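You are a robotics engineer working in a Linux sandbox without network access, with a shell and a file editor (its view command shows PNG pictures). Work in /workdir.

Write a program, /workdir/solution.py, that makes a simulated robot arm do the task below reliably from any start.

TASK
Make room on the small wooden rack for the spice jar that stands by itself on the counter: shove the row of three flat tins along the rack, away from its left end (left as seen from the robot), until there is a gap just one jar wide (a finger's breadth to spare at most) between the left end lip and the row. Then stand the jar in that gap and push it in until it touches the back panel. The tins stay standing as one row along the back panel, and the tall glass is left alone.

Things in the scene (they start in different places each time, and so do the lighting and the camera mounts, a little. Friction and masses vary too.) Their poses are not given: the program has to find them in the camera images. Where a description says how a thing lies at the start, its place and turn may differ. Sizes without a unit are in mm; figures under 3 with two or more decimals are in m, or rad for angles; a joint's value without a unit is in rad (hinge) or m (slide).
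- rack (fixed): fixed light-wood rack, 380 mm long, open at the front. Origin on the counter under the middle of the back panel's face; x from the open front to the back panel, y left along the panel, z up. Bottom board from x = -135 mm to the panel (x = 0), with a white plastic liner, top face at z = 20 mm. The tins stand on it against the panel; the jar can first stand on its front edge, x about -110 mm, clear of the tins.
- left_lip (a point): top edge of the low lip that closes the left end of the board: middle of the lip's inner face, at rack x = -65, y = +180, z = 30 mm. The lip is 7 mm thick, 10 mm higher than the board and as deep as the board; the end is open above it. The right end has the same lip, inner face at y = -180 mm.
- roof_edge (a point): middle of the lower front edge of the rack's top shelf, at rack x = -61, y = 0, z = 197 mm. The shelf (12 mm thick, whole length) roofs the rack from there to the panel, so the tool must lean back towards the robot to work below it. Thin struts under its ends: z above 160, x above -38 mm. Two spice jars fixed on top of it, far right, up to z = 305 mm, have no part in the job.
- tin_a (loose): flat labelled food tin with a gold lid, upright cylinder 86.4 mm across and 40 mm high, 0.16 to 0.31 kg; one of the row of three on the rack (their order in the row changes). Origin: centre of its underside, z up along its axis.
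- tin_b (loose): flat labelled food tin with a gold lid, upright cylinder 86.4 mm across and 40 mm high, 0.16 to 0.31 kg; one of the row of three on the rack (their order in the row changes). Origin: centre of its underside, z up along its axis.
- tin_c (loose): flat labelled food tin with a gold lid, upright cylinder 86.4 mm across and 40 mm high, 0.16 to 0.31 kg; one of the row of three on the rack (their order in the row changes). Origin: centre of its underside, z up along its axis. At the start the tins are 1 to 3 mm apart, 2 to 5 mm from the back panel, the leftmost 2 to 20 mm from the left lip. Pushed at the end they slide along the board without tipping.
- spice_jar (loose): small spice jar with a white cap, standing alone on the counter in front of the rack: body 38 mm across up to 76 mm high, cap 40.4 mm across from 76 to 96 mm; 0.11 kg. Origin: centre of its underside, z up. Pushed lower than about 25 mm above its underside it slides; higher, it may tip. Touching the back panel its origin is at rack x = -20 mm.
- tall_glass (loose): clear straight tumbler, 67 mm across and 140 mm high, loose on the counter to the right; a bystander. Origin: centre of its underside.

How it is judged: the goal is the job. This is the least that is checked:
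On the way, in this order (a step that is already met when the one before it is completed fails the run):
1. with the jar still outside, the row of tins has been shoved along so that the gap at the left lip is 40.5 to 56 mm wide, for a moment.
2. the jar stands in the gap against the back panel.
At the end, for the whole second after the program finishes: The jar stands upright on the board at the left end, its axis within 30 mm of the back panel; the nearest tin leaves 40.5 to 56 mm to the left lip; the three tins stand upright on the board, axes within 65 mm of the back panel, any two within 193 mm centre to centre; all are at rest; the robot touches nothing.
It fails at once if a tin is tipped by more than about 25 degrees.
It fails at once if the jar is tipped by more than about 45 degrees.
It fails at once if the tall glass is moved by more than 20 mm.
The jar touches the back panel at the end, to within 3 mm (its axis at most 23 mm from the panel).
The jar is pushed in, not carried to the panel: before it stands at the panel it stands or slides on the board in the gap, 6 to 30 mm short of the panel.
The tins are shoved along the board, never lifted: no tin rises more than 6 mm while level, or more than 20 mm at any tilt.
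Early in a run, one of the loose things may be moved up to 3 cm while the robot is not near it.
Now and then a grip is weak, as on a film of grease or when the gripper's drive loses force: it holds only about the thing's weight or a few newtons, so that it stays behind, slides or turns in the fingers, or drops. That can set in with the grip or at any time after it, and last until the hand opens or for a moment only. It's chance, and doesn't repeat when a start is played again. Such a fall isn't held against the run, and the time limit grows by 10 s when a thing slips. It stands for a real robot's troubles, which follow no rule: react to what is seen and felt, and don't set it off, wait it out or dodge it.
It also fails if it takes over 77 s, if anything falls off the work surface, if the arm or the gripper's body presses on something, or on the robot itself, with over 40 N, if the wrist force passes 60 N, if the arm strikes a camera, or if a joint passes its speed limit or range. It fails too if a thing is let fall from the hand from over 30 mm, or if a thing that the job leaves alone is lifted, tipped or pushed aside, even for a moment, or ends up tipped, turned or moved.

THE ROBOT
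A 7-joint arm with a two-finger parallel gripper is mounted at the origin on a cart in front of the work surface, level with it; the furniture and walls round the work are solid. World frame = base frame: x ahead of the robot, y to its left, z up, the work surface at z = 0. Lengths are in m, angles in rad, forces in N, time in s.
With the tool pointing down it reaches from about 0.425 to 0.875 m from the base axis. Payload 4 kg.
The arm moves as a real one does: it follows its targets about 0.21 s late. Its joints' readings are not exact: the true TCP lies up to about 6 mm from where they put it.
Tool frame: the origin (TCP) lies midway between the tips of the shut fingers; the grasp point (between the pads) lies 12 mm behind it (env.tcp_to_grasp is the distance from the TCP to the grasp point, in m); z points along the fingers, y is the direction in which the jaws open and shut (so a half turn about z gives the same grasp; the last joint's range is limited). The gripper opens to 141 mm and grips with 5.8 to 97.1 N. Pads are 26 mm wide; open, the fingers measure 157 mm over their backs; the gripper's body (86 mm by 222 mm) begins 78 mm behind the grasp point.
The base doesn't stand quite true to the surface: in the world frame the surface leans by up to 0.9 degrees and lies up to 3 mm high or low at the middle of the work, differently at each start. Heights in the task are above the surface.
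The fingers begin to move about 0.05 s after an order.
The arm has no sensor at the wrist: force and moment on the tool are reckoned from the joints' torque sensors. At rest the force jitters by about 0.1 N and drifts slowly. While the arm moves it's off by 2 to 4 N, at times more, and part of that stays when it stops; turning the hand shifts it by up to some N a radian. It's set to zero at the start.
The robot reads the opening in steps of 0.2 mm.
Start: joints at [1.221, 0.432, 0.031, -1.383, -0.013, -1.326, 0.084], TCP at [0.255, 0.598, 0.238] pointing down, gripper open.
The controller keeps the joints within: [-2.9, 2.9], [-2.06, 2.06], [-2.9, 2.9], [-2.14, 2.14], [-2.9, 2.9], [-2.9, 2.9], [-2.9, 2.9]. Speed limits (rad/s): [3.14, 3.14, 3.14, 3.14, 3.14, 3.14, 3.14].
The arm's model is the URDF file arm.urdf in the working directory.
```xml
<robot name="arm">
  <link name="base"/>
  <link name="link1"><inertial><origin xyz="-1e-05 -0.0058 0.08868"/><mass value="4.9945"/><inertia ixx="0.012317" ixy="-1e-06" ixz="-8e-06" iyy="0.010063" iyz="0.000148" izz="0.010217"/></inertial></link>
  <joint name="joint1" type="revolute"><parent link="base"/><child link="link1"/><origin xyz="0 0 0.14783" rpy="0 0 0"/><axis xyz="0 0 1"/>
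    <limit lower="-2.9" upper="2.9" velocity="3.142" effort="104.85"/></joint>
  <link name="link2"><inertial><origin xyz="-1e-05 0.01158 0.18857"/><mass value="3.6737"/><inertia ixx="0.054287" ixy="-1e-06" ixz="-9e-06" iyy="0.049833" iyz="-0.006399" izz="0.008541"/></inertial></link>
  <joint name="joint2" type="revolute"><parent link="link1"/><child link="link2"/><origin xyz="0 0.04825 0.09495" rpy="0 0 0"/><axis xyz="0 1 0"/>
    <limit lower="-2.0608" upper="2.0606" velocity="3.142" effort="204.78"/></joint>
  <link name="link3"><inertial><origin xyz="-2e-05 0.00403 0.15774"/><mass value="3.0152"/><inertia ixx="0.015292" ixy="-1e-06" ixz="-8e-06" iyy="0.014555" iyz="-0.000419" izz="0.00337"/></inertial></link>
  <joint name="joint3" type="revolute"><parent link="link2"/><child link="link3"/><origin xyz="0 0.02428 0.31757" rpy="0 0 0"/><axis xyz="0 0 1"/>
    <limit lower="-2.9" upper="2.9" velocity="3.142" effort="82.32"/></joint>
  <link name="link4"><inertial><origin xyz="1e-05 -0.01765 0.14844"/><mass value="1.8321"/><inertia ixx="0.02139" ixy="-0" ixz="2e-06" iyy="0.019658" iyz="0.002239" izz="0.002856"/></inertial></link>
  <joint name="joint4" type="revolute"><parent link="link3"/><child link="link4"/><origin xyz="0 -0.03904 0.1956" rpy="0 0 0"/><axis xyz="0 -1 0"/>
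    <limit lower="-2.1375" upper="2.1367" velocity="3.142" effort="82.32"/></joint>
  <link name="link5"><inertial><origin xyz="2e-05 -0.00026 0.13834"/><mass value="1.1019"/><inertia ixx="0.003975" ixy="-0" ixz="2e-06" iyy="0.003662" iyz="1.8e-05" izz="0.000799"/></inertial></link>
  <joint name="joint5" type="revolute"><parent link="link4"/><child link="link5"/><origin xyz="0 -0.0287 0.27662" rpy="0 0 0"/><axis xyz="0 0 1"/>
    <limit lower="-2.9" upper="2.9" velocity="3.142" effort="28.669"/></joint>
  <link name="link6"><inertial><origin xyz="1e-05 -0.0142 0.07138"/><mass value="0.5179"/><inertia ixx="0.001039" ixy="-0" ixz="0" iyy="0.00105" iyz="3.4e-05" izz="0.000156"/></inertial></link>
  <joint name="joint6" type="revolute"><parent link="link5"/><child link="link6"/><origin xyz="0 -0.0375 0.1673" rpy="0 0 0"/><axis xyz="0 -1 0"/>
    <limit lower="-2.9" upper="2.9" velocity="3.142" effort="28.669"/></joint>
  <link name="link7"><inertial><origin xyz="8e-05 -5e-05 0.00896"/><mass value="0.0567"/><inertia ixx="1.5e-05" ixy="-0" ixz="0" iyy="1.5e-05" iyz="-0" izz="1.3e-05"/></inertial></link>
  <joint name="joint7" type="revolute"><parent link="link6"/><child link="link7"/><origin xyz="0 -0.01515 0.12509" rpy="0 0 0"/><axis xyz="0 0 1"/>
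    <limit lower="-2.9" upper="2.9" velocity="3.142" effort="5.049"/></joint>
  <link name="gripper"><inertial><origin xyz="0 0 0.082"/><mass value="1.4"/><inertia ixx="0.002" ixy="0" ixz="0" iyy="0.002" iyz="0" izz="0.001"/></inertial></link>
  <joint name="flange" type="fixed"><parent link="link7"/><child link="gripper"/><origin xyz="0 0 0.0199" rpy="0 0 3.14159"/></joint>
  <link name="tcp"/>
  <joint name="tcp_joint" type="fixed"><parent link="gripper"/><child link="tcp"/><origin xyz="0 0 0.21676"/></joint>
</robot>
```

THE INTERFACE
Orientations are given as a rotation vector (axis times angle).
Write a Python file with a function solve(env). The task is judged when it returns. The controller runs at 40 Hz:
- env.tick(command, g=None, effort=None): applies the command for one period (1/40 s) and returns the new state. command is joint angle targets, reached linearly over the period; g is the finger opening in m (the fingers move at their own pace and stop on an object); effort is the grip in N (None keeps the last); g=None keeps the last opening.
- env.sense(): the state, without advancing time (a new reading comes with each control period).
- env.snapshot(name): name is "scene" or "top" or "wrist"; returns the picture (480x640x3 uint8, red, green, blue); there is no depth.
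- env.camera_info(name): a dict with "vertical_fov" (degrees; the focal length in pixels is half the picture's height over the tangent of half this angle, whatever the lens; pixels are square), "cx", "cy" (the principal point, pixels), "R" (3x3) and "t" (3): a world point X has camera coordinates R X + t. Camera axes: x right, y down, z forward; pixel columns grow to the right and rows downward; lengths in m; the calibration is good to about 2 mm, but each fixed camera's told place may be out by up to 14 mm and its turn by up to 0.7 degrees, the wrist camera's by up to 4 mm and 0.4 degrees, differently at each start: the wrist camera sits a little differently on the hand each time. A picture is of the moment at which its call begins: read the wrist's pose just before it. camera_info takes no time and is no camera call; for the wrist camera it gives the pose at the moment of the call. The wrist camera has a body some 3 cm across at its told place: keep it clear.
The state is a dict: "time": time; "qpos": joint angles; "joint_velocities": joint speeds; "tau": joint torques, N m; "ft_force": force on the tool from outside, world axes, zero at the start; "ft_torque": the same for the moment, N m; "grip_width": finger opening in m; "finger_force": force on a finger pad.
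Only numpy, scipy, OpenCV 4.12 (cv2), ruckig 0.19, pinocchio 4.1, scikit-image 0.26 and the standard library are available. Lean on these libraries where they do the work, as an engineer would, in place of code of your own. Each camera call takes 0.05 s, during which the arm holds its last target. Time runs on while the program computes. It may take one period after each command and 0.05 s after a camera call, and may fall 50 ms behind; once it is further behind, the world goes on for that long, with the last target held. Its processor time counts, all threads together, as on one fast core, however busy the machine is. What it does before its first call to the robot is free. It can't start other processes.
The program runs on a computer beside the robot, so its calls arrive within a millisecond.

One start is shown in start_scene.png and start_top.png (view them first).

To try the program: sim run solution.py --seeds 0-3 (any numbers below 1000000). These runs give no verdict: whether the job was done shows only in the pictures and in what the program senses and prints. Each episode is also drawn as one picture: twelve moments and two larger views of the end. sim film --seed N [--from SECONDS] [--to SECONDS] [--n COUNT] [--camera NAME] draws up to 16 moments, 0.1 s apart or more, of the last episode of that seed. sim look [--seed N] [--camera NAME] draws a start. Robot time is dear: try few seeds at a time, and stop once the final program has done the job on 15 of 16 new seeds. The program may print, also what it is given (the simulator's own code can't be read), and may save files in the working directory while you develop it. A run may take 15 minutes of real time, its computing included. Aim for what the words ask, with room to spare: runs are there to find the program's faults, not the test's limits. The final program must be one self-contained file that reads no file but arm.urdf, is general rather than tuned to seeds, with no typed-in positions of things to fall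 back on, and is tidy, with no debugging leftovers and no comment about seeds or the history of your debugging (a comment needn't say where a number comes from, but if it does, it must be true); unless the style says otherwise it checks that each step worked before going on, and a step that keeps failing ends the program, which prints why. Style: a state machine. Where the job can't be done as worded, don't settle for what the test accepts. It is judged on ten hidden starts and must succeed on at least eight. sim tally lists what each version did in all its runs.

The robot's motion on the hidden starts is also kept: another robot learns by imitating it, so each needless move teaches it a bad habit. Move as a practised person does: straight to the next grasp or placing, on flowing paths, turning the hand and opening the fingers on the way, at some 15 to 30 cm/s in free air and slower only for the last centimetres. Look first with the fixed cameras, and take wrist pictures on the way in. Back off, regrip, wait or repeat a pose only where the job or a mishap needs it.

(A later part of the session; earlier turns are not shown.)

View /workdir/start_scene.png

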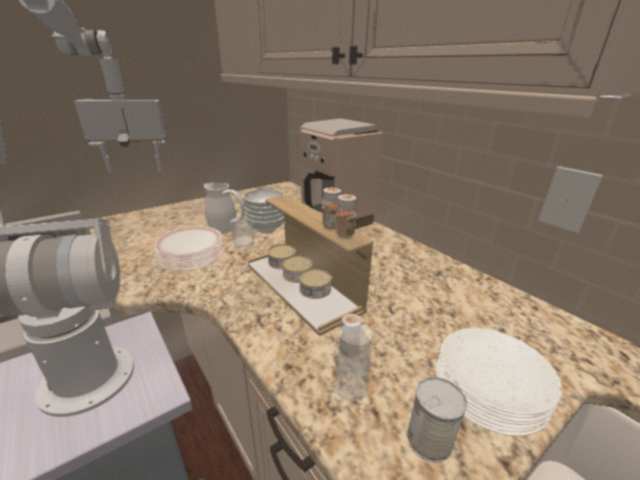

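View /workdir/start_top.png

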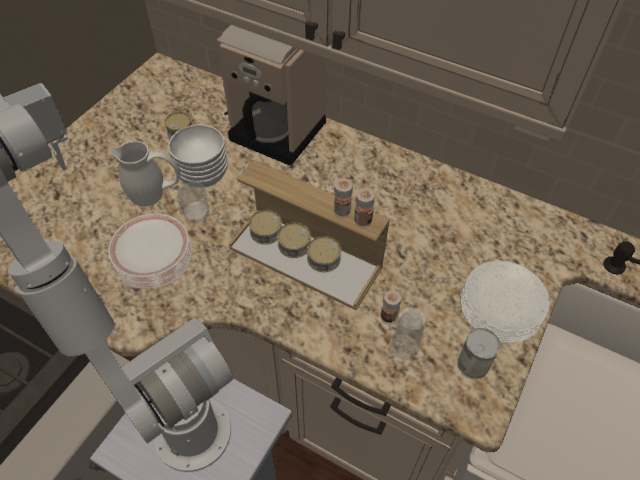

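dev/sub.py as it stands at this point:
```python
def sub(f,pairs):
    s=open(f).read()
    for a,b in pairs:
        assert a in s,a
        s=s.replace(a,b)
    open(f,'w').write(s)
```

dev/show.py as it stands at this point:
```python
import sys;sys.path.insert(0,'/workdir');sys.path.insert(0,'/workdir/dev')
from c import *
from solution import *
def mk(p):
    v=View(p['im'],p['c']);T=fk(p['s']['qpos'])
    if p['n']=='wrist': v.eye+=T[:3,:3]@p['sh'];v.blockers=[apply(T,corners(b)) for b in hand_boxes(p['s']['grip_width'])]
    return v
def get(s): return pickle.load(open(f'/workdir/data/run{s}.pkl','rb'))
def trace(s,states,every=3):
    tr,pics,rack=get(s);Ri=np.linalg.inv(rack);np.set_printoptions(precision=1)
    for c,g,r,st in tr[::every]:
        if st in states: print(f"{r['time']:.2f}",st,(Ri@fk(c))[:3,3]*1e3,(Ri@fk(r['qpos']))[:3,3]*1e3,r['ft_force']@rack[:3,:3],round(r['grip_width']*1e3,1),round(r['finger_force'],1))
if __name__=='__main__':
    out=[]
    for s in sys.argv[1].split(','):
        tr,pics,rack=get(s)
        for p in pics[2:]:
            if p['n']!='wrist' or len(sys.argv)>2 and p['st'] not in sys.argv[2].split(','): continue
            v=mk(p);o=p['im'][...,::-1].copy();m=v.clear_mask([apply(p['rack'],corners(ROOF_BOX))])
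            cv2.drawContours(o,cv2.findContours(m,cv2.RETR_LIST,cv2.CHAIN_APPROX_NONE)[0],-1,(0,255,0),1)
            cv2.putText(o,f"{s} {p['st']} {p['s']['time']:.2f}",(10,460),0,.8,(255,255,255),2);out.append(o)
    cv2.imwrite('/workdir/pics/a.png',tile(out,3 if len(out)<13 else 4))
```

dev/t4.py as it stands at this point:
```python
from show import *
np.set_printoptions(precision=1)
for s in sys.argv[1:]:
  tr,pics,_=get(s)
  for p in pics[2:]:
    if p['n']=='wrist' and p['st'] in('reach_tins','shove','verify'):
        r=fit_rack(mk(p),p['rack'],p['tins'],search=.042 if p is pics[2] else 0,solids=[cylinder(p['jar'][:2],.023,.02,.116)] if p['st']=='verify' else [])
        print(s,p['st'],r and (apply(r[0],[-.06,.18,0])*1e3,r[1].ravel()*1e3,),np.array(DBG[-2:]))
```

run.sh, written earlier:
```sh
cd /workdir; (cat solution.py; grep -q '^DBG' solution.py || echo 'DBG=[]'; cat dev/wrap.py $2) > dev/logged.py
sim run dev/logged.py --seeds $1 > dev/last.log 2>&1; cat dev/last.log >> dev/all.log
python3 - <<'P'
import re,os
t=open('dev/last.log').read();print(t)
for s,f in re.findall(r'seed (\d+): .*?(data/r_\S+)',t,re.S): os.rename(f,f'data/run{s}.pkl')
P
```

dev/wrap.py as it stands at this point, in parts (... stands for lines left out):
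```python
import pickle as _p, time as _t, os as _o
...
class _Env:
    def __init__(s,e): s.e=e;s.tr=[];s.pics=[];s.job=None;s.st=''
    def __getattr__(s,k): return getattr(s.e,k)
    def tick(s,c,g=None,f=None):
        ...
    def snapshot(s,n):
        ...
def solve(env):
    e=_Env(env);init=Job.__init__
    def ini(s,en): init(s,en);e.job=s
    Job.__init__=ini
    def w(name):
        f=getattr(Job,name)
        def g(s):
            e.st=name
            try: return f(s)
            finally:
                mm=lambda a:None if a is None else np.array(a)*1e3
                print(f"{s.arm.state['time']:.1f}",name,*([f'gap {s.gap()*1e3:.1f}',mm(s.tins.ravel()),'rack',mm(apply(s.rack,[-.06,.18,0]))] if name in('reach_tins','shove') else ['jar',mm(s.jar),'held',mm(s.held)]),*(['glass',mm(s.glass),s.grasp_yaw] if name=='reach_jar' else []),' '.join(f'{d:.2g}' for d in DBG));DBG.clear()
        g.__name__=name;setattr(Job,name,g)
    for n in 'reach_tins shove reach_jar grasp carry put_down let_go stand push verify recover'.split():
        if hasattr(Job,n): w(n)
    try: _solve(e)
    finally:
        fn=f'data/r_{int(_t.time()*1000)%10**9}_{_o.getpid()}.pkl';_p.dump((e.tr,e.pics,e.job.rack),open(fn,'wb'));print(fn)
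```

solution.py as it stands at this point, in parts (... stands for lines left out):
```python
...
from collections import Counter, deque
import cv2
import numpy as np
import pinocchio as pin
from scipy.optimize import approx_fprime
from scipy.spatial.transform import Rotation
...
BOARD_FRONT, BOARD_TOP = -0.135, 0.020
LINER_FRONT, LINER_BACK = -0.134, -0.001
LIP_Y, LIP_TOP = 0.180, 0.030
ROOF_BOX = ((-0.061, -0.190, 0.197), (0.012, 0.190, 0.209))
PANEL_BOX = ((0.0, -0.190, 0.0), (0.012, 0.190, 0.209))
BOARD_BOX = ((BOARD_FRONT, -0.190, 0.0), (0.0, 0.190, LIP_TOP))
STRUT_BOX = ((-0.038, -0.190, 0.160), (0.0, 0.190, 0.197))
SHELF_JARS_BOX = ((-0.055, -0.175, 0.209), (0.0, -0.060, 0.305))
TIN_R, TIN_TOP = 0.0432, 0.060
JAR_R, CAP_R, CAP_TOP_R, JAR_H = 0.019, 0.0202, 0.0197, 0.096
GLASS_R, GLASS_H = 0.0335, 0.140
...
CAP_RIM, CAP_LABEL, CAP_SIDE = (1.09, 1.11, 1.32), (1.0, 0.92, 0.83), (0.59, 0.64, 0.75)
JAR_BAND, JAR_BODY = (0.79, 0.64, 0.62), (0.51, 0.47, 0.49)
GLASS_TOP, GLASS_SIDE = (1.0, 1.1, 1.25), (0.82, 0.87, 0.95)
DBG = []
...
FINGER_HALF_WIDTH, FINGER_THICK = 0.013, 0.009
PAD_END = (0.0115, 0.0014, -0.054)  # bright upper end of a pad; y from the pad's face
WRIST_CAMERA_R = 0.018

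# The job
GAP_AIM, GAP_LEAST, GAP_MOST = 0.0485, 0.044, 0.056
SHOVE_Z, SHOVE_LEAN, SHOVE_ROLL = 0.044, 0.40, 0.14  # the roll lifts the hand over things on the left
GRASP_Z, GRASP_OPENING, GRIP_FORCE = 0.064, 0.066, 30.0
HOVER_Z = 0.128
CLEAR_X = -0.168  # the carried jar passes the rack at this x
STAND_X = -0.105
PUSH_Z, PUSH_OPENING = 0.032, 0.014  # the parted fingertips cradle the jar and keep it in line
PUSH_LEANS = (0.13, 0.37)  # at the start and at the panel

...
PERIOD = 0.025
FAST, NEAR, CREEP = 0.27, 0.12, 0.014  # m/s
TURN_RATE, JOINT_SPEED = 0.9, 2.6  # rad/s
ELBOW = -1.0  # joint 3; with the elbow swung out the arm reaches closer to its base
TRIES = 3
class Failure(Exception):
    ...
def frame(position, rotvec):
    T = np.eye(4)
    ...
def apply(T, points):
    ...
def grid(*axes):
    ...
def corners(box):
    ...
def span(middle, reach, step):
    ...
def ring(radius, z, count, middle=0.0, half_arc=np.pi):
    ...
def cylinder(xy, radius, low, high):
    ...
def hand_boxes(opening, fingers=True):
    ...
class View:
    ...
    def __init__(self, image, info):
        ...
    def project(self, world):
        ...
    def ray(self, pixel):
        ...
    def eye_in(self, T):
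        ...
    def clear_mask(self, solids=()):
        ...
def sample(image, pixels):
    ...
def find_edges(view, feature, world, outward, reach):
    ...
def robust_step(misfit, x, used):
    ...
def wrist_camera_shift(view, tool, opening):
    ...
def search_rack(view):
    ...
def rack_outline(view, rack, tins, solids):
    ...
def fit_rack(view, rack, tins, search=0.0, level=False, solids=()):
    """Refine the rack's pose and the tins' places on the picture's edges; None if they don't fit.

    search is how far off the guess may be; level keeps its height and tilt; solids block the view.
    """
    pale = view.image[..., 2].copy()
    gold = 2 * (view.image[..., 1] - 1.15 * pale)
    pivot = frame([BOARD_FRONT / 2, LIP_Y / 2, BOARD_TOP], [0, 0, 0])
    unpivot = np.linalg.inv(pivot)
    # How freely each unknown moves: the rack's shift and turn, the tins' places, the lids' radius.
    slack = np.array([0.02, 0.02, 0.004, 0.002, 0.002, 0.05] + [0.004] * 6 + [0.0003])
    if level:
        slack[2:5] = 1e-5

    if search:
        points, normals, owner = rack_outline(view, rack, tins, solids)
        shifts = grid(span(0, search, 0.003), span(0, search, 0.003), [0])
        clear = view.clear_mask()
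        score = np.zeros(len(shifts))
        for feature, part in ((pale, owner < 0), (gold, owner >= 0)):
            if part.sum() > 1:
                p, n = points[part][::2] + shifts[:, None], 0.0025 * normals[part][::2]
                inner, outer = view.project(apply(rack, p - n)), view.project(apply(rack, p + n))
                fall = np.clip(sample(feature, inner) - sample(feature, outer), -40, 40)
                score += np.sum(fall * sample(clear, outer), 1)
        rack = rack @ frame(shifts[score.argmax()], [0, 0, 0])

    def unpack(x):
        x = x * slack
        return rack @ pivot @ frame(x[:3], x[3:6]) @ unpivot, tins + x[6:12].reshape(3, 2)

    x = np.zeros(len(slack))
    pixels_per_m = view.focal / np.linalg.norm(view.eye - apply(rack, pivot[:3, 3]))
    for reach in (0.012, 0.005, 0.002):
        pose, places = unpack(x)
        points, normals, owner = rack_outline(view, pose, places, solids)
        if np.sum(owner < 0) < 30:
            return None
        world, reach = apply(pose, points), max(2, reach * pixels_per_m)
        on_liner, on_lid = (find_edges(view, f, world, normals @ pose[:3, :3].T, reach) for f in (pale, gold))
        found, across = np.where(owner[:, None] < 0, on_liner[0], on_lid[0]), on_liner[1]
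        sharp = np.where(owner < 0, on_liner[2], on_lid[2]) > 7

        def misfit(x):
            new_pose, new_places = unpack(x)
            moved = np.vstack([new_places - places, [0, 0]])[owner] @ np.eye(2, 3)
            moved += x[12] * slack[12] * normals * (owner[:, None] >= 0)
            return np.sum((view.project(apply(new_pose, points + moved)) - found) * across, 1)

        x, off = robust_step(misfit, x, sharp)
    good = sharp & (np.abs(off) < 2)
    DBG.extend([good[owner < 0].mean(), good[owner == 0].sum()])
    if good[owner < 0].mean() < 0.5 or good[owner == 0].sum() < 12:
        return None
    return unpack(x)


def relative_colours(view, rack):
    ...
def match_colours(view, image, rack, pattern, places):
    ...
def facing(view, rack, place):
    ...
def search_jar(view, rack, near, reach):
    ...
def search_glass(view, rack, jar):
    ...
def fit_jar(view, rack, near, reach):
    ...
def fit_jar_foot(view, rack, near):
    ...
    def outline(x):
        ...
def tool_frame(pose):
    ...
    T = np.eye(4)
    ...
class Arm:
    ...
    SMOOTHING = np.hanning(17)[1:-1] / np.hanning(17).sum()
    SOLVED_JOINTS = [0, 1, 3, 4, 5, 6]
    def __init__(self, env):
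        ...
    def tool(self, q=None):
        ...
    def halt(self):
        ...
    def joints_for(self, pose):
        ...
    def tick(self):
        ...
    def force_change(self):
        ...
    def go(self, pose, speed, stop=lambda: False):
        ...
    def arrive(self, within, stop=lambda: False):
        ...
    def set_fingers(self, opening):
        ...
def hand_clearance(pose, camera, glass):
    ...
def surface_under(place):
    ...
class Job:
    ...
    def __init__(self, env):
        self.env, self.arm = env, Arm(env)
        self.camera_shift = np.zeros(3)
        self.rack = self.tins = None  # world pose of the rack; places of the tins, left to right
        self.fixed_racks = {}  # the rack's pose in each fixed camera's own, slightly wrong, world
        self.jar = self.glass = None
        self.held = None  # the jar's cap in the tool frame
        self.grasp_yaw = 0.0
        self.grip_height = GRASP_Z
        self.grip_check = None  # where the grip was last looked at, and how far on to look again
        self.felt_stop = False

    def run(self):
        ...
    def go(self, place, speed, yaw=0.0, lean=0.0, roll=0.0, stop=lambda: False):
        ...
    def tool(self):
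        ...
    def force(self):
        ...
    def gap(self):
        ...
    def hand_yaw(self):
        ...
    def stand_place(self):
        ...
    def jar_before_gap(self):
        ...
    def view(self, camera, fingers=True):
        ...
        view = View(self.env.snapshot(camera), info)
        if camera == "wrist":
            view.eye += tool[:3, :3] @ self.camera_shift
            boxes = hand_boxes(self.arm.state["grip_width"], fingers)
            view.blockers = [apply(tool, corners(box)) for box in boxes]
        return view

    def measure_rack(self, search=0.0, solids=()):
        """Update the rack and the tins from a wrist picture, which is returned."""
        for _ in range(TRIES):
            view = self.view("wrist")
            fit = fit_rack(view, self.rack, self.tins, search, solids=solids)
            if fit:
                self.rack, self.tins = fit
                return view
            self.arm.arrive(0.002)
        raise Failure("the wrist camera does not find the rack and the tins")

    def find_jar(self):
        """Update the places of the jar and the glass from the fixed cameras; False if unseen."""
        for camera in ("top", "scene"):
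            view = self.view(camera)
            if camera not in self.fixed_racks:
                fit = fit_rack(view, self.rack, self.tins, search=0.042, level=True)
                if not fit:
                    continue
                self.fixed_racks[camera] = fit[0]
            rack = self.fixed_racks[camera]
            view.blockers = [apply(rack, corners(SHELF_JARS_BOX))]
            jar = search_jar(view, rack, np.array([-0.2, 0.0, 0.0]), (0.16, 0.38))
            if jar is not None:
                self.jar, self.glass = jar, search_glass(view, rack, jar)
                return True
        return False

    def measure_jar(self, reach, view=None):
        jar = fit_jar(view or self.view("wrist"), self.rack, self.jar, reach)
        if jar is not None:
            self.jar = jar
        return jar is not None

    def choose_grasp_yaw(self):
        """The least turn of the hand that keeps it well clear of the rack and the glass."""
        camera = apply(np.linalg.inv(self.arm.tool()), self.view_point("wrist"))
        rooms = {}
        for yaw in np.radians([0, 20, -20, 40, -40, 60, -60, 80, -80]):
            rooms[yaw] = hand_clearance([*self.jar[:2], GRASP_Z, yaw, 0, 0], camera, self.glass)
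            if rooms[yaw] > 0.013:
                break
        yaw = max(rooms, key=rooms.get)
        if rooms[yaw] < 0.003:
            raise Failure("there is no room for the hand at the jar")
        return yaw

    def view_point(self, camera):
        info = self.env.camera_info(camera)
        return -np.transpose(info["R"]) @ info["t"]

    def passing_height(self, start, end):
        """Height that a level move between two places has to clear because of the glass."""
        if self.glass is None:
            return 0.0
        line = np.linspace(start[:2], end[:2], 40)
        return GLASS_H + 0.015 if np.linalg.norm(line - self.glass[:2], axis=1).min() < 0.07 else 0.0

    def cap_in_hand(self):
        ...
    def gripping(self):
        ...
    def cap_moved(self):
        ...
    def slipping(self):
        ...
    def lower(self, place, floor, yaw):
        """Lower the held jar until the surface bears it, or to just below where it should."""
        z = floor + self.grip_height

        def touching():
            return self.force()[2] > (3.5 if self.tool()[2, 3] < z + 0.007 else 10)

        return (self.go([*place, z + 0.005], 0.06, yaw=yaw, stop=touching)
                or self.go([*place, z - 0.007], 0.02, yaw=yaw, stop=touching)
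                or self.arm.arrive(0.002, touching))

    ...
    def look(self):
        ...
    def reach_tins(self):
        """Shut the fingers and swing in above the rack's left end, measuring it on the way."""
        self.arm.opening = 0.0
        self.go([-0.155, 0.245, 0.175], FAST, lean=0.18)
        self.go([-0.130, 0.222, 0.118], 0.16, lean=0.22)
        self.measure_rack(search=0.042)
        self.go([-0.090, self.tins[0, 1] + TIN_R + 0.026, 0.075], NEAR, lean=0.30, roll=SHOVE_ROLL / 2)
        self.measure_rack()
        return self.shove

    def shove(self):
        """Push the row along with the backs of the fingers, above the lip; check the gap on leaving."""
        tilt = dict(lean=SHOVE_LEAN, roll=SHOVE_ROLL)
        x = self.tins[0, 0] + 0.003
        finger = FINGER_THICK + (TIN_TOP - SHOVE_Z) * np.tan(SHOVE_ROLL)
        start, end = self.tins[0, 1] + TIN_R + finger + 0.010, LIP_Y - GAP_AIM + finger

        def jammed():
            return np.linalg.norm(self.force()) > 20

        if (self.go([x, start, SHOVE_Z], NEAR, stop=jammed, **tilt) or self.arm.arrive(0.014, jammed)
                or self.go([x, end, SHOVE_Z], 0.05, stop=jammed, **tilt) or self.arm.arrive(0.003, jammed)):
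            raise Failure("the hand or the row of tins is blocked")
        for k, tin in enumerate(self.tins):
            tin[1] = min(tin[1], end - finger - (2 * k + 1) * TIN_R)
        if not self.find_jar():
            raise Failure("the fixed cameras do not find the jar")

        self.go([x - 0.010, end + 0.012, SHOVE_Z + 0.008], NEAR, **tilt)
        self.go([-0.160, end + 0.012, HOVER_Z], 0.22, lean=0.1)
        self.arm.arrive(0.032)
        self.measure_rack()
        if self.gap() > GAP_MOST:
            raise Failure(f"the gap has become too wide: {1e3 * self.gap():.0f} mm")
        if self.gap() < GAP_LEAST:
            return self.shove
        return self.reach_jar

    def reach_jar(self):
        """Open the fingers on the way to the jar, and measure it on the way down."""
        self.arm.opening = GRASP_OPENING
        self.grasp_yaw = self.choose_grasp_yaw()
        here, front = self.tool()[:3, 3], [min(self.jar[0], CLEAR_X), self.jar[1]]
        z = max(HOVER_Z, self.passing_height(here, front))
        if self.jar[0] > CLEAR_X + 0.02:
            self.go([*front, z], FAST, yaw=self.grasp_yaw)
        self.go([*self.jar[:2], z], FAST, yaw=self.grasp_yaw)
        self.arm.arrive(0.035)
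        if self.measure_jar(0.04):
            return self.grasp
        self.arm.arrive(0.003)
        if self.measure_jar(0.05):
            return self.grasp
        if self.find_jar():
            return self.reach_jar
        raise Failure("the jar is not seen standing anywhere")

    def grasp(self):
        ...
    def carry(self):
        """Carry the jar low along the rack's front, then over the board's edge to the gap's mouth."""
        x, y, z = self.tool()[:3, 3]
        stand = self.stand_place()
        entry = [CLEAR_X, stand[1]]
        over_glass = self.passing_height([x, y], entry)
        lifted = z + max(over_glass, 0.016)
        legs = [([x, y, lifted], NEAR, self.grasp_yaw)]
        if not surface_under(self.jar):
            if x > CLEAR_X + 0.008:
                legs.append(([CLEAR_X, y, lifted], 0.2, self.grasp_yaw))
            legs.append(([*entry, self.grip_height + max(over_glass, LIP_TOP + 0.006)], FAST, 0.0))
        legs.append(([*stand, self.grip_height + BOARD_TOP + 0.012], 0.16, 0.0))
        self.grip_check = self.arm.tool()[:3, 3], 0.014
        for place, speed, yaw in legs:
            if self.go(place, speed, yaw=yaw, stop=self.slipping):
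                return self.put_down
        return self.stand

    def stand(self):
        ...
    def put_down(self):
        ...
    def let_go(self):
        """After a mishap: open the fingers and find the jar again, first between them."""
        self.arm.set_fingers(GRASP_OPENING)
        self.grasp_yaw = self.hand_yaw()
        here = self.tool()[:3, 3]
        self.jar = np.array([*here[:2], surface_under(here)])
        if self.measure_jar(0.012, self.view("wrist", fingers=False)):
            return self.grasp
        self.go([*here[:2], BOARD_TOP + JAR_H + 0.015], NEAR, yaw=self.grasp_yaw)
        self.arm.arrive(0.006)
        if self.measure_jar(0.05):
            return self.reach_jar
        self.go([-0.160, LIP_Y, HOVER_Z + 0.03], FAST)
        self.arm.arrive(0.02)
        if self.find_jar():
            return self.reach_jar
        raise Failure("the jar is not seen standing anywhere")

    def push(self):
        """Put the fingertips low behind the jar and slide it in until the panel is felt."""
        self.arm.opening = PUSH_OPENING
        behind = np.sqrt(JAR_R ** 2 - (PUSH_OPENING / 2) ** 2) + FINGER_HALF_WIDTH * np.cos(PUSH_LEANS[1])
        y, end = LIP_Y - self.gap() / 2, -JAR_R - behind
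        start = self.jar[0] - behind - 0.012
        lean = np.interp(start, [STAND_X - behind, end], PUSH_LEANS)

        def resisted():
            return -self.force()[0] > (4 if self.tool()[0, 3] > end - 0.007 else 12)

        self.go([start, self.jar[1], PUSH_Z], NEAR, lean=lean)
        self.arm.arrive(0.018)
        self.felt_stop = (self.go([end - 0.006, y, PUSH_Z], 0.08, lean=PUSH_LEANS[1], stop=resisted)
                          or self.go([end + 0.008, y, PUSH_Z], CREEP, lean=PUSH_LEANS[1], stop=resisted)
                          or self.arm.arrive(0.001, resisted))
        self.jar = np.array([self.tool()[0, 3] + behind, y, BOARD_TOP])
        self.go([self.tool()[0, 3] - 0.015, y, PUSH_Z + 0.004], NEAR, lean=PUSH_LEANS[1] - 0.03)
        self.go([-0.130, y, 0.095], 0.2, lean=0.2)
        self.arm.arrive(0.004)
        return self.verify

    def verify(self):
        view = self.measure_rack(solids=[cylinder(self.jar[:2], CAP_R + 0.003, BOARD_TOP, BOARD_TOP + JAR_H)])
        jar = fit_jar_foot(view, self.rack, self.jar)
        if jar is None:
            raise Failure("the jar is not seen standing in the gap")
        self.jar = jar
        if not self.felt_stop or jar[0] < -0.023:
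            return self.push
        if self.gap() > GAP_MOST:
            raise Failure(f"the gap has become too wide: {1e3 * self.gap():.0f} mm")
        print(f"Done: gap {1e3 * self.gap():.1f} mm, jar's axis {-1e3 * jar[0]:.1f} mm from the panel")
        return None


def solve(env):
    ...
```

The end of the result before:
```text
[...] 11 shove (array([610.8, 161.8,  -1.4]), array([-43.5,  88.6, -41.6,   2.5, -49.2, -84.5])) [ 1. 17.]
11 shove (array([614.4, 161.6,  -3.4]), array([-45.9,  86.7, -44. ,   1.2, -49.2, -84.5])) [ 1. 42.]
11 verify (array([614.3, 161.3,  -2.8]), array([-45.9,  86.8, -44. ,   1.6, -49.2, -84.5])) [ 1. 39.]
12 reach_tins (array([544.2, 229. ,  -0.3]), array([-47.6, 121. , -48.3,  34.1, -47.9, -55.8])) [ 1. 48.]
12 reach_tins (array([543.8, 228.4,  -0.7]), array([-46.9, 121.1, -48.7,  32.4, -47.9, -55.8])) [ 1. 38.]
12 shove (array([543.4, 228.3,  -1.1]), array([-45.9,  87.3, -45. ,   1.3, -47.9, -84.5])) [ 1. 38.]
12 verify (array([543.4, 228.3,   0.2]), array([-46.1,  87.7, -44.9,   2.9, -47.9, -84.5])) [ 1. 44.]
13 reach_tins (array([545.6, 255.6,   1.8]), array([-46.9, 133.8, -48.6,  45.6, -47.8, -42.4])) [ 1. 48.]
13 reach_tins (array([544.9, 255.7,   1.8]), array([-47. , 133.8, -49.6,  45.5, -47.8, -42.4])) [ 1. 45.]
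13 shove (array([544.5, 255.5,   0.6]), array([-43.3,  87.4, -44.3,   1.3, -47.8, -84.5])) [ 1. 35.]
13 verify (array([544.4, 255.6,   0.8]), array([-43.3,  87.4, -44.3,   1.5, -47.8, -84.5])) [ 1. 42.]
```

```bash
cd /workdir; python3 - <<'E'
import sys;sys.path.insert(0,'dev')
from sub import sub
t=open('dev/tail.py').read();a=t.index('    def measure_rack');b=t.index('    def find_jar')
sub('dev/tail.py',[(t[a:b],'''    def measure_rack(self, search=0.0, solids=()):
        """The rack's pose and the tins' places from a wrist picture, and that picture."""
        for _ in range(TRIES):
            view = self.view("wrist")
            fit = fit_rack(view, self.rack, self.tins, search, solids=solids)
            if fit:
                return (*fit, view)
            self.arm.arrive(0.002)
            search = max(search, 0.015)
        raise Failure("the wrist camera does not find the rack and the tins")

'''),
("        self.measure_rack(search=0.042)","        self.rack, self.tins, _ = self.measure_rack(search=0.042)"),
("        self.measure_rack()\n        return self.shove","        self.rack, self.tins, _ = self.measure_rack()\n        return self.shove"),
("        self.measure_rack()\n        if self.gap()","        _, self.tins, _ = self.measure_rack()\n        if self.gap()"),
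("        view = self.measure_rack(solids=[cylinder(self.jar[:2], CAP_R + 0.003, BOARD_TOP, BOARD_TOP + JAR_H)])","        jar_solid = cylinder(self.jar[:2], CAP_R + 0.003, BOARD_TOP, BOARD_TOP + JAR_H)\n        self.rack, self.tins, view = self.measure_rack(solids=[jar_solid])"),
])
sub('dev/head.py',[("\n    DBG.extend([good[owner < 0].mean(), good[owner == 0].sum()])","")])
E
cat dev/head.py dev/mid.py dev/tail.py > solution.py; bash dev/run.sh 2-7; bash dev/run.sh 14-15
```

```text
seed 2: ran (17.72 s, 0.22 s of it while the program computed)
  peaks (forces smoothed over 0.04 s; joint_speed as a share of its limit): {'wrist_N': 7.87, 'joint_speed': 0.35}
  printed:
    3.1 reach_tins gap 6.8 [-47.  130.  -48.8  41.8 -47.6 -46.4] rack [614.   97.1   0.5] 
    6.4 shove gap 48.6 [-44.7  88.2 -45.    2.6 -47.6 -84.5] rack [614.   97.1   0.5] 0.1 0.092
    7.8 reach_jar jar [-234.9 -124.4   -4.1] held None glass [-216.5 -256.     0. ] 0.0 0.32 42
    9.2 grasp jar [-234.8 -122.7   -5.1] held [ -0.3   0.1 -26.3] 0.097 63 0.22 49
    11.0 carry jar [-234.8 -122.7   -5.1] held [ -0.3   0.1 -26.3] 0.2 48 0.18 46 0.21 49
    12.4 stand jar [-105.8  151.1   19.4] held [ -0.3   0.1 -26.3] 0.22 58
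    16.3 push jar [-19.2 155.7  20. ] held [ -0.3   0.1 -26.3] 
    Done: gap 48.6 mm, jar's axis 19.8 mm from the panel
    16.3 verify jar [-19.8 156.4  20. ] held [ -0.3   0.1 -26.3] 1
    data/r_219708657_2178.pkl
seed 3: ran (16.72 s, 0.14 s of it while the program computed)
  peaks (forces smoothed over 0.04 s; joint_speed as a share of its limit): {'wrist_N': 8.67, 'joint_speed': 0.39}
  printed:
    3.0 reach_tins gap 12.3 [-47.8 124.5 -48.5  36.  -48.  -53.5] rack [580.4 141.1  -1.3] 
    6.7 shove gap 45.6 [-49.4  91.2 -45.7   6.1 -48.  -84.5] rack [580.4 141.1  -1.3] 0.096 0.6
    7.5 reach_jar jar [-170.5   28.5   -5.4] held None glass None 0.0 0.35 45
    8.9 grasp jar [-170.8   29.3   -5.2] held [  0.5   0.1 -28. ] 0.14 62 0.24 45
    10.0 carry jar [-170.8   29.3   -5.2] held [  0.5   0.1 -28. ] 0.22 47
    11.5 stand jar [-105.7  153.6   18.8] held [  0.5   0.1 -28. ] 0.26 54
    15.4 push jar [-19.6 157.2  20. ] held [  0.5   0.1 -28. ] 
    Done: gap 45.4 mm, jar's axis 19.4 mm from the panel
    15.4 verify jar [-19.4 155.8  20. ] held [  0.5   0.1 -28. ] 0.92
    data/r_219697087_2174.pkl
seed 4: ran (18.06 s, 0.11 s of it while the program computed)
  peaks (forces smoothed over 0.04 s; joint_speed as a share of its limit): {'wrist_N': 7.79, 'joint_speed': 0.32}
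  printed:
    3.4 reach_tins gap 13.1 [-46.2 123.7 -46.3  35.9 -47.3 -54.1] rack [658.2  50.2   1. ] 
    6.5 shove gap 48.3 [-45.6  88.5 -43.6   3.  -47.3 -84.5] rack [658.2  50.2   1. ] 0.11 0.16
    7.9 reach_jar jar [-230.8 -127.1    3.7] held None glass [-194.  -227.5    0. ] 0.0 0.33 34
    9.3 grasp jar [-232.2 -126.4    0.7] held [  0.   -0.2 -31.5] 0.11 59 0.31 38
    11.1 carry jar [-232.2 -126.4    0.7] held [  0.   -0.2 -31.5] 0.32 39 0.29 41 0.28 41
    12.8 stand jar [-104.9  155.6   20.8] held [  0.   -0.2 -31.5] 0.23 52
    16.7 push jar [-18.2 155.9  20. ] held [  0.   -0.2 -31.5] 
    Done: gap 48.1 mm, jar's axis 20.3 mm from the panel
    16.7 verify jar [-20.3 158.1  20. ] held [  0.   -0.2 -31.5] 1
    data/r_219718659_2176.pkl
seed 5: ran (16.24 s, 0.14 s of it while the program computed)
  peaks (forces smoothed over 0.04 s; joint_speed as a share of its limit): {'wrist_N': 9.4, 'joint_speed': 0.37}
  printed:
    2.8 reach_tins gap 13.1 [-47.2 123.7 -48.6  37.4 -48.2 -52.6] rack [572.5 189.8   2.2] 
    6.0 shove gap 48.0 [-44.3  88.8 -45.6   3.5 -48.2 -84.5] rack [572.5 189.8   2.2] 0.1 0.73
    6.8 reach_jar jar [-224.8   22.5   -5.5] held None glass None 0.0 0.24 35
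    8.2 grasp jar [-224.7   23.1   -5. ] held [  0.2   0.2 -27.4] 0.1 61 0.25 42
    9.5 carry jar [-224.7   23.1   -5. ] held [  0.2   0.2 -27.4] 0.26 41 0.31 42
    11.0 stand jar [-105.1  153.2   18.9] held [  0.2   0.2 -27.4] 0.24 54
    14.9 push jar [-19. 156.  20.] held [  0.2   0.2 -27.4] 
    Done: gap 47.8 mm, jar's axis 18.9 mm from the panel
    14.9 verify jar [-18.9 157.6  20. ] held [  0.2   0.2 -27.4] 1
    data/r_219705463_2177.pkl
seed 6: ran (16.27 s, 0.05 s of it while the program computed)
  peaks (forces smoothed over 0.04 s; joint_speed as a share of its limit): {'wrist_N': 10.49, 'joint_speed': 0.41}
  printed:
    3.0 reach_tins gap 8.6 [-45.8 128.2 -46.3  39.9 -47.5 -49.1] rack [585.   75.5   1. ] 
    6.4 shove gap 48.0 [-45.8  88.8 -43.2   3.7 -47.5 -84.5] rack [585.   75.5   1. ] 0.088 0.69
    7.2 reach_jar jar [-194.8  125.2    0.4] held None glass None 0.0 0.58 18 0.13 64
    8.5 grasp jar [-194.8  125.1    0.5] held [ -0.   0. -32.] 0.13 63 0.22 41
    9.3 carry jar [-194.8  125.1    0.5] held [ -0.   0. -32.] 0.24 41
    11.0 stand jar [-104.7  153.2   21.3] held [ -0.   0. -32.] 0.15 61
    14.9 push jar [-18.1 156.   20. ] held [ -0.   0. -32.] 
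    Done: gap 47.7 mm, jar's axis 19.5 mm from the panel
    14.9 verify jar [-19.5 154.2  20. ] held [ -0.   0. -32.] 1
    data/r_219784441_2208.pkl
seed 7: ran (16.45 s)
  peaks (forces smoothed over 0.04 s; joint_speed as a share of its limit): {'wrist_N': 8.99, 'joint_speed': 0.4}
  printed:
    2.9 reach_tins gap 4.3 [-47.2 132.5 -48.   45.1 -47.5 -45.8] rack [582.4  97.9   3.4] 
    6.3 shove gap 47.9 [-45.3  88.9 -44.3   3.4 -47.5 -84.5] rack [582.4  97.9   3.4] 0.094 0.7
    7.1 reach_jar jar [-223.6   22.1   -6.3] held None glass None 0.0 0.31 41
    8.5 grasp jar [-223.5   23.    -5.7] held [  0.4  -0.1 -27.2] 0.11 63 0.24 44
    9.8 carry jar [-223.5   23.    -5.7] held [  0.4  -0.1 -27.2] 0.24 42 0.21 43
    11.2 stand jar [-104.9  152.4   19.3] held [  0.4  -0.1 -27.2] 0.23 52
    15.1 push jar [-18.9 156.1  20. ] held [  0.4  -0.1 -27.2] 
    Done: gap 47.8 mm, jar's axis 19.2 mm from the panel
    15.1 verify jar [-19.2 157.4  20. ] held [  0.4  -0.1 -27.2] 0.96
    data/r_219790320_2216.pkl
seed 2 drawn, picture: /workdir/pics/film_36_2.png
seed 3 drawn, picture: /workdir/pics/film_36_3.png
seed 4 drawn, picture: /workdir/pics/film_36_4.png
seed 5 drawn, picture: /workdir/pics/film_36_5.png
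seed 6 drawn, picture: /workdir/pics/film_36_6.png
seed 7 drawn, picture: /workdir/pics/film_36_7.png
6 run

seed 14: ran (16.7 s)
  peaks (forces smoothed over 0.04 s; joint_speed as a share of its limit): {'wrist_N': 11.35, 'joint_speed': 0.41}
  printed:
    3.1 reach_tins gap 10.3 [-46.8 126.5 -46.8  37.6 -46.8 -50. ] rack [567.1  77.5  -0.8] 
    6.3 shove gap 48.1 [-47.8  88.7 -44.1   3.  -46.8 -84.5] rack [567.1  77.5  -0.8] 0.15 0.64
    7.2 reach_jar jar [-179.2   15.8   -1.9] held None glass None 0.0 0.34 44
    8.5 grasp jar [-179.4   16.4   -1.7] held [ -0.1   0.1 -30.5] 0.2 62 0.34 46
    9.7 carry jar [-179.4   16.4   -1.7] held [ -0.1   0.1 -30.5] 0.29 44 0.27 44
    11.3 stand jar [-105.4  153.1   19.2] held [ -0.1   0.1 -30.5] 0.28 55
    15.3 push jar [-19.1 155.9  20. ] held [ -0.1   0.1 -30.5] 
    Done: gap 47.9 mm, jar's axis 19.7 mm from the panel
    15.3 verify jar [-19.7 157.5  20. ] held [ -0.1   0.1 -30.5] 1
    data/r_219895328_2275.pkl
seed 15: ran (16.1 s)
  peaks (forces smoothed over 0.04 s; joint_speed as a share of its limit): {'wrist_N': 9.42, 'joint_speed': 0.37}
  printed:
    3.0 reach_tins gap 17.2 [-46.6 119.6 -47.1  33.1 -46.9 -56.8] rack [596.5 117.1  -1.1] 
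    6.1 shove gap 47.3 [-42.3  89.5 -42.    2.5 -46.9 -84.5] rack [596.5 117.1  -1.1] 0.13 0.63
    7.0 reach_jar jar [-215.9  210.    -0.2] held None glass None 0.0 0.29 19 0.13 57
    8.3 grasp jar [-215.5  209.9   -0.9] held [ -0.2  -0.  -30.5] 0.1 57 0.28 40
    9.2 carry jar [-215.5  209.9   -0.9] held [ -0.2  -0.  -30.5] 0.25 40
    10.8 stand jar [-106.9  155.5   20.7] held [ -0.2  -0.  -30.5] 0.23 41
    14.8 push jar [-18.9 156.4  20. ] held [ -0.2  -0.  -30.5] 
    Done: gap 48.6 mm, jar's axis 18.2 mm from the panel
    14.8 verify jar [-18.2 152.5  20. ] held [ -0.2  -0.  -30.5] 0.83
    data/r_219893376_2277.pkl
seed 14 drawn, picture: /workdir/pics/film_38_14.png
seed 15 drawn, picture: /workdir/pics/film_38_15.png
2 run
```

```bash
cd /workdir/dev; python3 -c "
from show import *
trace(3,['shove'],4)"; python3 t4.py 3 2 15
```

```text
3.17 shove [-94.7 197.1  81.7] [-109.9  206.4   95.7] [ 0.6 -2.9 -0.6] 0.4 0.0
3.27 shove [-86.4 194.3  74.5] [-103.5  203.7   89.5] [ 0.4 -3.  -0.8] 0.4 0.0
3.37 shove [-77.2 192.7  67.7] [-96.2 200.9  82.7] [-0.1 -2.8 -1.3] 0.4 0.0
3.47 shove [-67.8 191.6  61.1] [-88.  198.7  75.9] [-0.  -2.8 -0.8] 0.4 0.0
3.57 shove [-58.3 190.5  54.6] [-79.1 197.2  69.2] [-0.2 -2.3 -0.5] 0.4 0.0
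3.67 shove [-49.9 189.6  48.7] [-69.8 196.   62.6] [-0.7 -2.7 -1.1] 0.4 0.0
3.77 shove [-45.2 189.   45.4] [-60.8 194.8  56.3] [-0.  -1.7 -1.1] 0.4 0.0
3.87 shove [-44.2 188.9  44.7] [-53.3 193.3  51.4] [-0.3 -1.9 -1.4] 0.4 0.0
3.97 shove [-44.2 188.6  44.7] [-49.  191.6  48.5] [ 0.2 -1.2 -0.9] 0.4 0.0
4.07 shove [-44.2 186.7  44.7] [-46.7 190.4  46.8] [-0.  -1.4 -0.7] 0.4 0.0
4.17 shove [-44.2 182.6  44.7] [-45.3 189.2  45.9] [-0.3 -1.3 -0.6] 0.4 0.0
4.27 shove [-44.2 177.7  44.7] [-44.5 186.6  45.5] [ 0.  -1.3 -0.6] 0.4 0.0
4.37 shove [-44.2 172.7  44.7] [-44.4 183.   45.1] [-0.6 -1.7 -0.3] 0.4 0.0
4.47 shove [-44.2 167.7  44.7] [-44.5 178.6  44.6] [-0.9 -1.5  0.4] 0.4 1.2
4.57 shove [-44.2 162.7  44.7] [-43.8 175.5  44.5] [-0.8 -0.1  2.3] 0.4 1.3
4.67 shove [-44.2 157.7  44.7] [-43.9 172.9  44.3] [-1.2  3.9  5.9] 0.4 2.9
4.77 shove [-44.2 152.7  44.7] [-43.4 166.5  44.2] [-1.4  2.6  7.1] 0.4 2.9
4.87 shove [-44.2 147.8  44.7] [-43.3 161.6  44.2] [-1.   3.5  7.5] 0.4 3.0
4.97 shove [-44.2 144.1  44.7] [-43.2 156.5  44.2] [-1.3  3.   6.8] 0.4 2.9
5.07 shove [-44.2 142.8  44.7] [-43.2 151.9  44.1] [-0.3  2.4  6.8] 0.4 2.9
5.17 shove [-44.2 142.7  44.7] [-43.2 148.7  44.1] [-0.3  2.5  6.4] 0.4 2.9
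5.27 shove [-44.2 142.7  44.7] [-43.3 147.2  44.1] [-0.3  2.9  6.2] 0.4 2.9
5.37 shove [-44.2 142.7  44.7] [-43.3 146.6  44.1] [-0.2  3.   6.3] 0.4 2.9
5.47 shove [-44.2 142.7  44.7] [-43.3 146.4  44.1] [-0.2  3.   6.3] 0.4 2.9
5.57 shove [-44.2 142.7  44.7] [-43.3 146.3  44.1] [-0.1  3.   6.2] 0.4 2.9
5.67 shove [-44.2 142.7  44.7] [-43.3 146.3  44.1] [-0.1  3.   6.2] 0.4 2.9
5.82 shove [-44.3 142.8  44.8] [-43.3 146.3  44.1] [-0.   3.   6.2] 0.4 2.9
5.92 shove [-46.2 145.   46.3] [-43.3 146.3  44.1] [0.7 2.9 5. ] 0.4 2.7
6.02 shove [-52.2 150.   50.9] [-44.5 145.9  44.3] [1.8 0.5 1. ] 0.4 1.0
6.12 shove [-64.1 153.8  59.8] [-49.5 145.3  45.6] [ 0.5  0.2 -2.4] 0.4 0.4
6.22 shove [-80.5 154.7  71.7] [-56.8 144.1  51.2] [ 1.3 -2.3 -0.7] 0.4 0.0
6.32 shove [-98.  154.7  84.4] [-68.5 147.5  59.7] [ 1.6 -2.2 -0.7] 0.4 0.0
6.42 shove [-115.5  154.7   97.1] [-85.1 149.5  69.4] [ 0.3 -2.1 -0.8] 0.4 0.0
6.52 shove [-133.   154.7  109.7] [-101.9  150.9   81.1] [ 0.4 -1.9 -0.6] 0.4 0.0
6.62 shove [-148.7  154.7  121.1] [-118.8  152.    93.4] [ 1.1 -1.5  0.5] 0.4 0.0
6.72 shove [-157.5  154.7  127.4] [-135.1  153.   105.5] [ 0.4 -1.8  0.1] 0.4 0.0
3 reach_tins (array([580.6, 141.5,  -1.2]), array([-48. , 124.6, -48.5,  36. , -48. , -53.5])) []
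3 reach_tins (array([580.4, 141.1,  -1.3]), array([-47.8, 124.5, -48.5,  36. , -48. , -53.5])) []
3 shove (array([579.6, 141.4,  -2.7]), array([-49.4,  91.2, -45.7,   6.1, -48. , -84.5])) []
3 verify (array([579.8, 141.1,  -2. ]), array([-49.6,  91.4, -46.2,   6. , -48. , -84.5])) []
2 reach_tins (array([614.5,  96.9,   1. ]), array([-47. , 130.1, -47.6,  43.3, -47.6, -46.4])) []
2 reach_tins (array([614. ,  97.1,   0.5]), array([-47. , 130. , -48.8,  41.8, -47.6, -46.4])) []
2 shove (array([612.7,  97.9,  -0.1]), array([-44.7,  88.2, -45. ,   2.6, -47.6, -84.5])) []
2 verify (array([613.3,  97.9,  -0.4]), array([-44.7,  88.2, -44.9,   2.9, -47.6, -84.5])) []
15 reach_tins (array([597.1, 117.1,  -1.9]), array([-47.3, 119.5, -47.3,  33. , -46.9, -56.8])) []
15 reach_tins (array([596.5, 117.1,  -1.1]), array([-46.6, 119.6, -47.1,  33.1, -46.9, -56.8])) []
15 shove (array([591.1, 118.8,  -3.3]), array([-42.3,  89.5, -42. ,   2.5, -46.9, -84.5])) []
15 verify (array([594.8, 118.2,  -2.9]), array([-44.7,  88.2, -44.9,   2.6, -46.9, -84.5])) []
```

```bash
cd /workdir; python3 - <<'E'
import sys;sys.path.insert(0,'dev')
from sub import sub
t=open('dev/tail.py').read()
def part(a,b): return t[t.index(a):t.index(b)]
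sub('dev/head.py',[("GRASP_Z, GRASP_OPENING, GRIP_FORCE = 0.064, 0.066, 30.0","GRASP_Z, HIGH_GRASP_Z = 0.056, 0.066  # the higher grasp keeps the hand's body above the glass\nGRASP_OPENING, GRIP_FORCE = 0.066, 30.0")])
sub('dev/tail.py',[(part("        def jammed():","        for k, tin in enumerate(self.tins)"),'''        def jammed():
            return np.linalg.norm(self.force()) > 20

        def far_enough():
            return self.tool()[1, 3] < end + 0.002

        # The arm yields to the row's friction, so it is led on until the fingers really are there.
        if not (self.go([x, start, SHOVE_Z], NEAR, stop=jammed, **tilt) or self.arm.arrive(0.014, jammed)
                or self.go([x, end + 0.002, SHOVE_Z], 0.055, stop=jammed, **tilt)):
            self.go([x, end - 0.012, SHOVE_Z], CREEP, stop=lambda: far_enough() or jammed(), **tilt)
        if not far_enough():
            raise Failure("the hand or the row of tins is blocked")
'''),
(part("    def choose_grasp_yaw","    def view_point"),'''    def choose_grasp(self):
        """The deepest and least turned grasp that keeps the hand well clear of the rack and the glass."""
        info = self.env.camera_info("wrist")
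        camera = apply(np.linalg.inv(self.arm.tool()), -np.transpose(info["R"]) @ info["t"])
        turns = np.radians([0, 20, -20, 40, -40, 60, -60, 80, -80])
        rooms = {}
        for z, yaw in [(GRASP_Z, 0.0)] + [(HIGH_GRASP_Z, yaw) for yaw in turns]:
            pose = [*self.jar[:2], surface_under(self.jar) + z, yaw, 0, 0]
            rooms[z, yaw] = hand_clearance(pose, camera, self.glass)
            if rooms[z, yaw] > 0.013:
                break
        if max(rooms.values()) < 0.003:
            raise Failure("there is no room for the hand at the jar")
        return max(rooms, key=rooms.get)

'''),(part("    def view_point","    def passing_height"),""),
("self.grasp_yaw = self.choose_grasp_yaw()","self.grasp_z, self.grasp_yaw = self.choose_grasp()"),
("        self.grasp_yaw = 0.0\n","        self.grasp_z, self.grasp_yaw = GRASP_Z, 0.0\n"),
("        self.grip_height = GRASP_Z\n",""),
(part("        self.arm.arrive(0.035)","    def carry"),'''        self.go([*self.jar[:2], surface_under(self.jar) + JAR_H + 0.014], 0.15, yaw=self.grasp_yaw)
        self.arm.arrive(0.022)
        if not self.measure_jar(0.04):
            self.arm.arrive(0.003)
            if not self.measure_jar(0.05):
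                return self.search
        above = [*self.jar[:2], self.jar[2] + JAR_H + 0.008]
        far_off = np.linalg.norm(apply(self.rack, above)[:2] - self.arm.lead[:2]) > 0.012
        self.go(above, 0.15, yaw=self.grasp_yaw)
        if far_off:
            self.arm.arrive(0.008)
        return self.grasp

    def grasp(self):
        """Go down round the jar, grip it, and see how it sits in the fingers."""
        floor = surface_under(self.jar)
        self.go([*self.jar[:2], np.clip(self.jar[2], floor - 0.005, floor + 0.005) + self.grasp_z], NEAR,
                yaw=self.grasp_yaw)
        self.arm.arrive(0.008)
        self.arm.set_fingers(0.0)
        self.held = np.array([0, 0, self.grasp_z - JAR_H])
        cap = self.cap_in_hand() if self.gripping() else None
        if cap is None:
            return self.let_go
        self.held = cap
        return self.carry

'''),
("z = floor + self.grip_height","z = floor + JAR_H + self.held[2]"),
(part("        x, y, z = self.tool()[:3, 3]\n        stand","        self.grip_check = self.arm.tool()"),'''        x, y, z = self.tool()[:3, 3]
        stand, grip_height = self.stand_place(), JAR_H + self.held[2]
        entry = [CLEAR_X, stand[1]]
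        over_glass = self.passing_height([x, y], entry)
        over_rack = LIP_TOP + 0.007 if y > entry[1] - 0.02 else BOARD_TOP + 0.012
        lifted = z + max(over_glass, 0.016)
        legs = [([x, y, lifted], NEAR, self.grasp_yaw)]
        if not surface_under(self.jar):
            if x > CLEAR_X + 0.008:
                legs.append(([CLEAR_X, y, lifted], 0.2, self.grasp_yaw))
            legs.append(([*entry, grip_height + max(over_glass, over_rack)], FAST, 0.0))
        legs.append(([*stand, grip_height + over_rack], 0.16, 0.0))
'''),
('''        if self.measure_jar(0.05):
            return self.reach_jar
        self.go([-0.160, LIP_Y, HOVER_Z + 0.03], FAST)
''','''        return self.reach_jar if self.measure_jar(0.05) else self.search

    def search(self):
        """The jar is not under the hand: move out of the fixed cameras' way and look with them."""
        self.go([*self.tool()[:2, 3], GLASS_H + 0.02], 0.2, yaw=self.grasp_yaw)
        self.go([CLEAR_X, LIP_Y, GLASS_H + 0.02], FAST)
'''),
("end + 0.008, y, PUSH_Z], CREEP","end + 0.012, y, PUSH_Z], CREEP"),
])
sub('dev/wrap.py',[("verify recover","verify search"),("s.grasp_yaw]","s.grasp_z,s.grasp_yaw]")])
E
cat dev/head.py dev/mid.py dev/tail.py > solution.py
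cat > dev/inj.py <<'E'

# test-only: loosen the fingers during the carry while reporting a normal width
_n=len([f for f in _o.listdir('data') if f.startswith('inj_')]);open(f'data/inj_{_n}_{_o.getpid()}','w').close()
_delay,_dur=[(0,99),(.75,.25),(.75,99),(-1,99)][_n%4];print('inject',_delay,_dur)
_tick=_Env.tick;_S=dict(t0=None,on=None,over=False)
def _fake(r): return dict(r,grip_width=.0396) if _S['on'] is not None and not _S['over'] and r['grip_width']>.035 else r
def _t2(s,c,g=None,f=None):
    now=s.e.sense()['time']
    if s.st=='carry' and _S['t0'] is None:_S['t0']=now
    if _S['t0'] is not None and _S['on'] is None and (now-_S['t0']>=_delay if _delay>=0 else s.job.tool()[0,3]>-.16 and s.job.tool()[1,3]>.12):_S['on']=now
    if _S['on'] is not None and not _S['over']:
        if g>0 or now-_S['on']>_dur:_S['over']=True
        else:g=.0415
    return _fake(_tick(s,c,g,f))
_Env.tick=_t2;_Env.sense=lambda s:_fake(s.e.sense())
E
bash dev/run.sh 2-5 dev/inj.py
```

```text
seed 2: ran (20.37 s)
  peaks (forces smoothed over 0.04 s; joint_speed as a share of its limit): {'wrist_N': 11.05, 'joint_speed': 0.35}
  printed:
    inject 0.75 99
    3.0 reach_tins gap 6.8 [-47.  130.  -49.1  41.4 -47.6 -46.4] rack [614.   97.2   0.5] 
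    6.2 shove gap 49.3 [-43.6  87.5 -44.9   2.2 -47.6 -84.5] rack [614.   97.2   0.5] 0.1 0.091
    7.9 reach_jar jar [-235.  -123.6   -5. ] held None glass [-216.5 -256.     0. ] 0.056 0.0 0.12 63
    9.0 grasp jar [-235.  -123.6   -5. ] held [ -0.    0.1 -39.6] 0.27 40
    10.1 carry jar [-235.  -123.6   -5. ] held [ -0.    0.1 -39.6] 0.27 41 0.37 35
    The jar has slipped
    11.4 put_down jar [-235.  -123.6   -5. ] held [ -0.    0.1 -39.6] 
    11.7 let_go jar [-208.8    1.6   -1.6] held [ -0.    0.1 -39.6] 0.42 31
    12.2 grasp jar [-208.8    1.6   -1.6] held [ -5.    0.1 -42.1] 0.38 34
    13.4 carry jar [-208.8    1.6   -1.6] held [ -5.    0.1 -42.1] 0.4 33 0.43 34
    15.2 stand jar [-104.9  154.2   19.7] held [ -5.    0.1 -42.1] 0.18 49
    19.0 push jar [-18.5 155.3  20. ] held [ -5.    0.1 -42.1] 
    Done: gap 49.6 mm, jar's axis 20.3 mm from the panel
    19.0 verify jar [-20.3 155.4  20. ] held [ -5.    0.1 -42.1] 1
    data/r_220093321_2360.pkl
seed 3: ran (18.65 s)
  peaks (forces smoothed over 0.04 s; joint_speed as a share of its limit): {'wrist_N': 11.91, 'joint_speed': 0.4}
  printed:
    inject 0 99
    2.9 reach_tins gap 12.2 [-47.8 124.6 -48.3  36.  -48.  -53.5] rack [580.4 141.1  -1.4] 
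    6.2 shove gap 48.4 [-46.4  88.4 -46.3   2.8 -48.  -84.5] rack [580.4 141.1  -1.4] 0.095 0.59
    7.2 reach_jar jar [-170.5   29.    -4.3] held None glass None 0.056 0.0 0.15 60
    8.4 grasp jar [-170.5   29.    -4.3] held [ -0.2   0.2 -39.6] 0.34 40
    8.9 carry jar [-170.5   29.    -4.3] held [ -0.2   0.2 -39.6] 0.25 47
    The jar has slipped
    10.0 put_down jar [-170.5   29.    -4.3] held [ -0.2   0.2 -39.6] 
    10.3 let_go jar [-169.2   41.    -2.9] held [ -0.2   0.2 -39.6] 0.35 35
    10.7 grasp jar [-169.2   41.    -2.9] held [  2.5   0.2 -42.4] 0.31 40
    11.8 carry jar [-169.2   41.    -2.9] held [  2.5   0.2 -42.4] 0.3 40
    13.5 stand jar [-103.   152.9   19.6] held [  2.5   0.2 -42.4] 0.3 49
    17.3 push jar [-19.6 155.8  20. ] held [  2.5   0.2 -42.4] 
    Done: gap 48.2 mm, jar's axis 19.5 mm from the panel
    17.3 verify jar [-19.5 154.   20. ] held [  2.5   0.2 -42.4] 0.92
    data/r_220079418_2362.pkl
seed 4: ran (20.02 s)
  peaks (forces smoothed over 0.04 s; joint_speed as a share of its limit): {'wrist_N': 11.94, 'joint_speed': 0.32}
  printed:
    inject 0.75 0.25
    3.3 reach_tins gap 13.1 [-46.2 123.7 -46.6  36.1 -47.3 -54.1] rack [658.2  50.2   0.9] 
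    6.4 shove gap 48.7 [-44.3  88.1 -43.7   2.2 -47.3 -84.5] rack [658.2  50.2   0.9] 0.11 0.16
    8.0 reach_jar jar [-232.1 -126.7    0.7] held None glass [-194.  -227.5    0. ] 0.066 0.0 0.12 58
    9.0 grasp jar [-232.1 -126.7    0.7] held [ -0.   -0.2 -28.8] 0.3 41
    10.1 carry jar [-232.1 -126.7    0.7] held [ -0.   -0.2 -28.8] 0.31 40 0.28 45
    The jar has slipped
    10.4 put_down jar [-232.1 -126.7    0.7] held [ -0.   -0.2 -28.8] 
    10.7 let_go jar [-206.1   -4.2    2. ] held [ -0.   -0.2 -28.8] 0.17 46
    11.7 grasp jar [-206.1   -4.2    2. ] held [  0.   -0.2 -26.9] 0.25 42
    13.0 carry jar [-206.1   -4.2    2. ] held [  0.   -0.2 -26.9] 0.22 41 0.21 42
    14.7 stand jar [-103.3  155.4   21.2] held [  0.   -0.2 -26.9] 0.25 53
    18.7 push jar [-18.5 155.6  20. ] held [  0.   -0.2 -26.9] 
    Done: gap 48.7 mm, jar's axis 20.6 mm from the panel
    18.7 verify jar [-20.6 156.5  20. ] held [  0.   -0.2 -26.9] 1
    data/r_220096182_2365.pkl
seed 5: ran (14.35 s)
  peaks (forces smoothed over 0.04 s; joint_speed as a share of its limit): {'wrist_N': 8.76, 'joint_speed': 0.37}
  printed:
    inject -1 99
    2.7 reach_tins gap 13.1 [-47.2 123.7 -48.6  37.6 -48.2 -52.6] rack [572.5 189.8   2.2] 
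    5.8 shove gap 49.0 [-43.7  87.8 -45.9   2.2 -48.2 -84.5] rack [572.5 189.8   2.2] 0.1 0.71
    6.9 reach_jar jar [-224.8   22.9   -4.7] held None glass None 0.056 0.0 0.1 56
    8.1 grasp jar [-224.8   22.9   -4.7] held [ -0.3   0.3 -38.4] 0.38 35
    9.3 carry jar [-224.8   22.9   -4.7] held [ -0.3   0.3 -38.4] 0.34 36 0.37 35
    11.2 stand jar [-104.4  153.5   20. ] held [ -0.3   0.3 -38.4] 0.93
    12.2 let_go jar [-134.5  152.1   20. ] held [ -0.3   0.3 -38.4] 0.99 0.8
    13.0 search jar [-134.5  152.1   20. ] held [ -0.3   0.3 -38.4] 0.89 0.88
    Stopped: the jar is not seen standing anywhere
    data/r_220055414_2371.pkl
seed 2 drawn, picture: /workdir/pics/film_42_2.png
seed 3 drawn, picture: /workdir/pics/film_42_3.png
seed 4 drawn, picture: /workdir/pics/film_42_4.png
seed 5 drawn, picture: /workdir/pics/film_42_5.png
4 run
```

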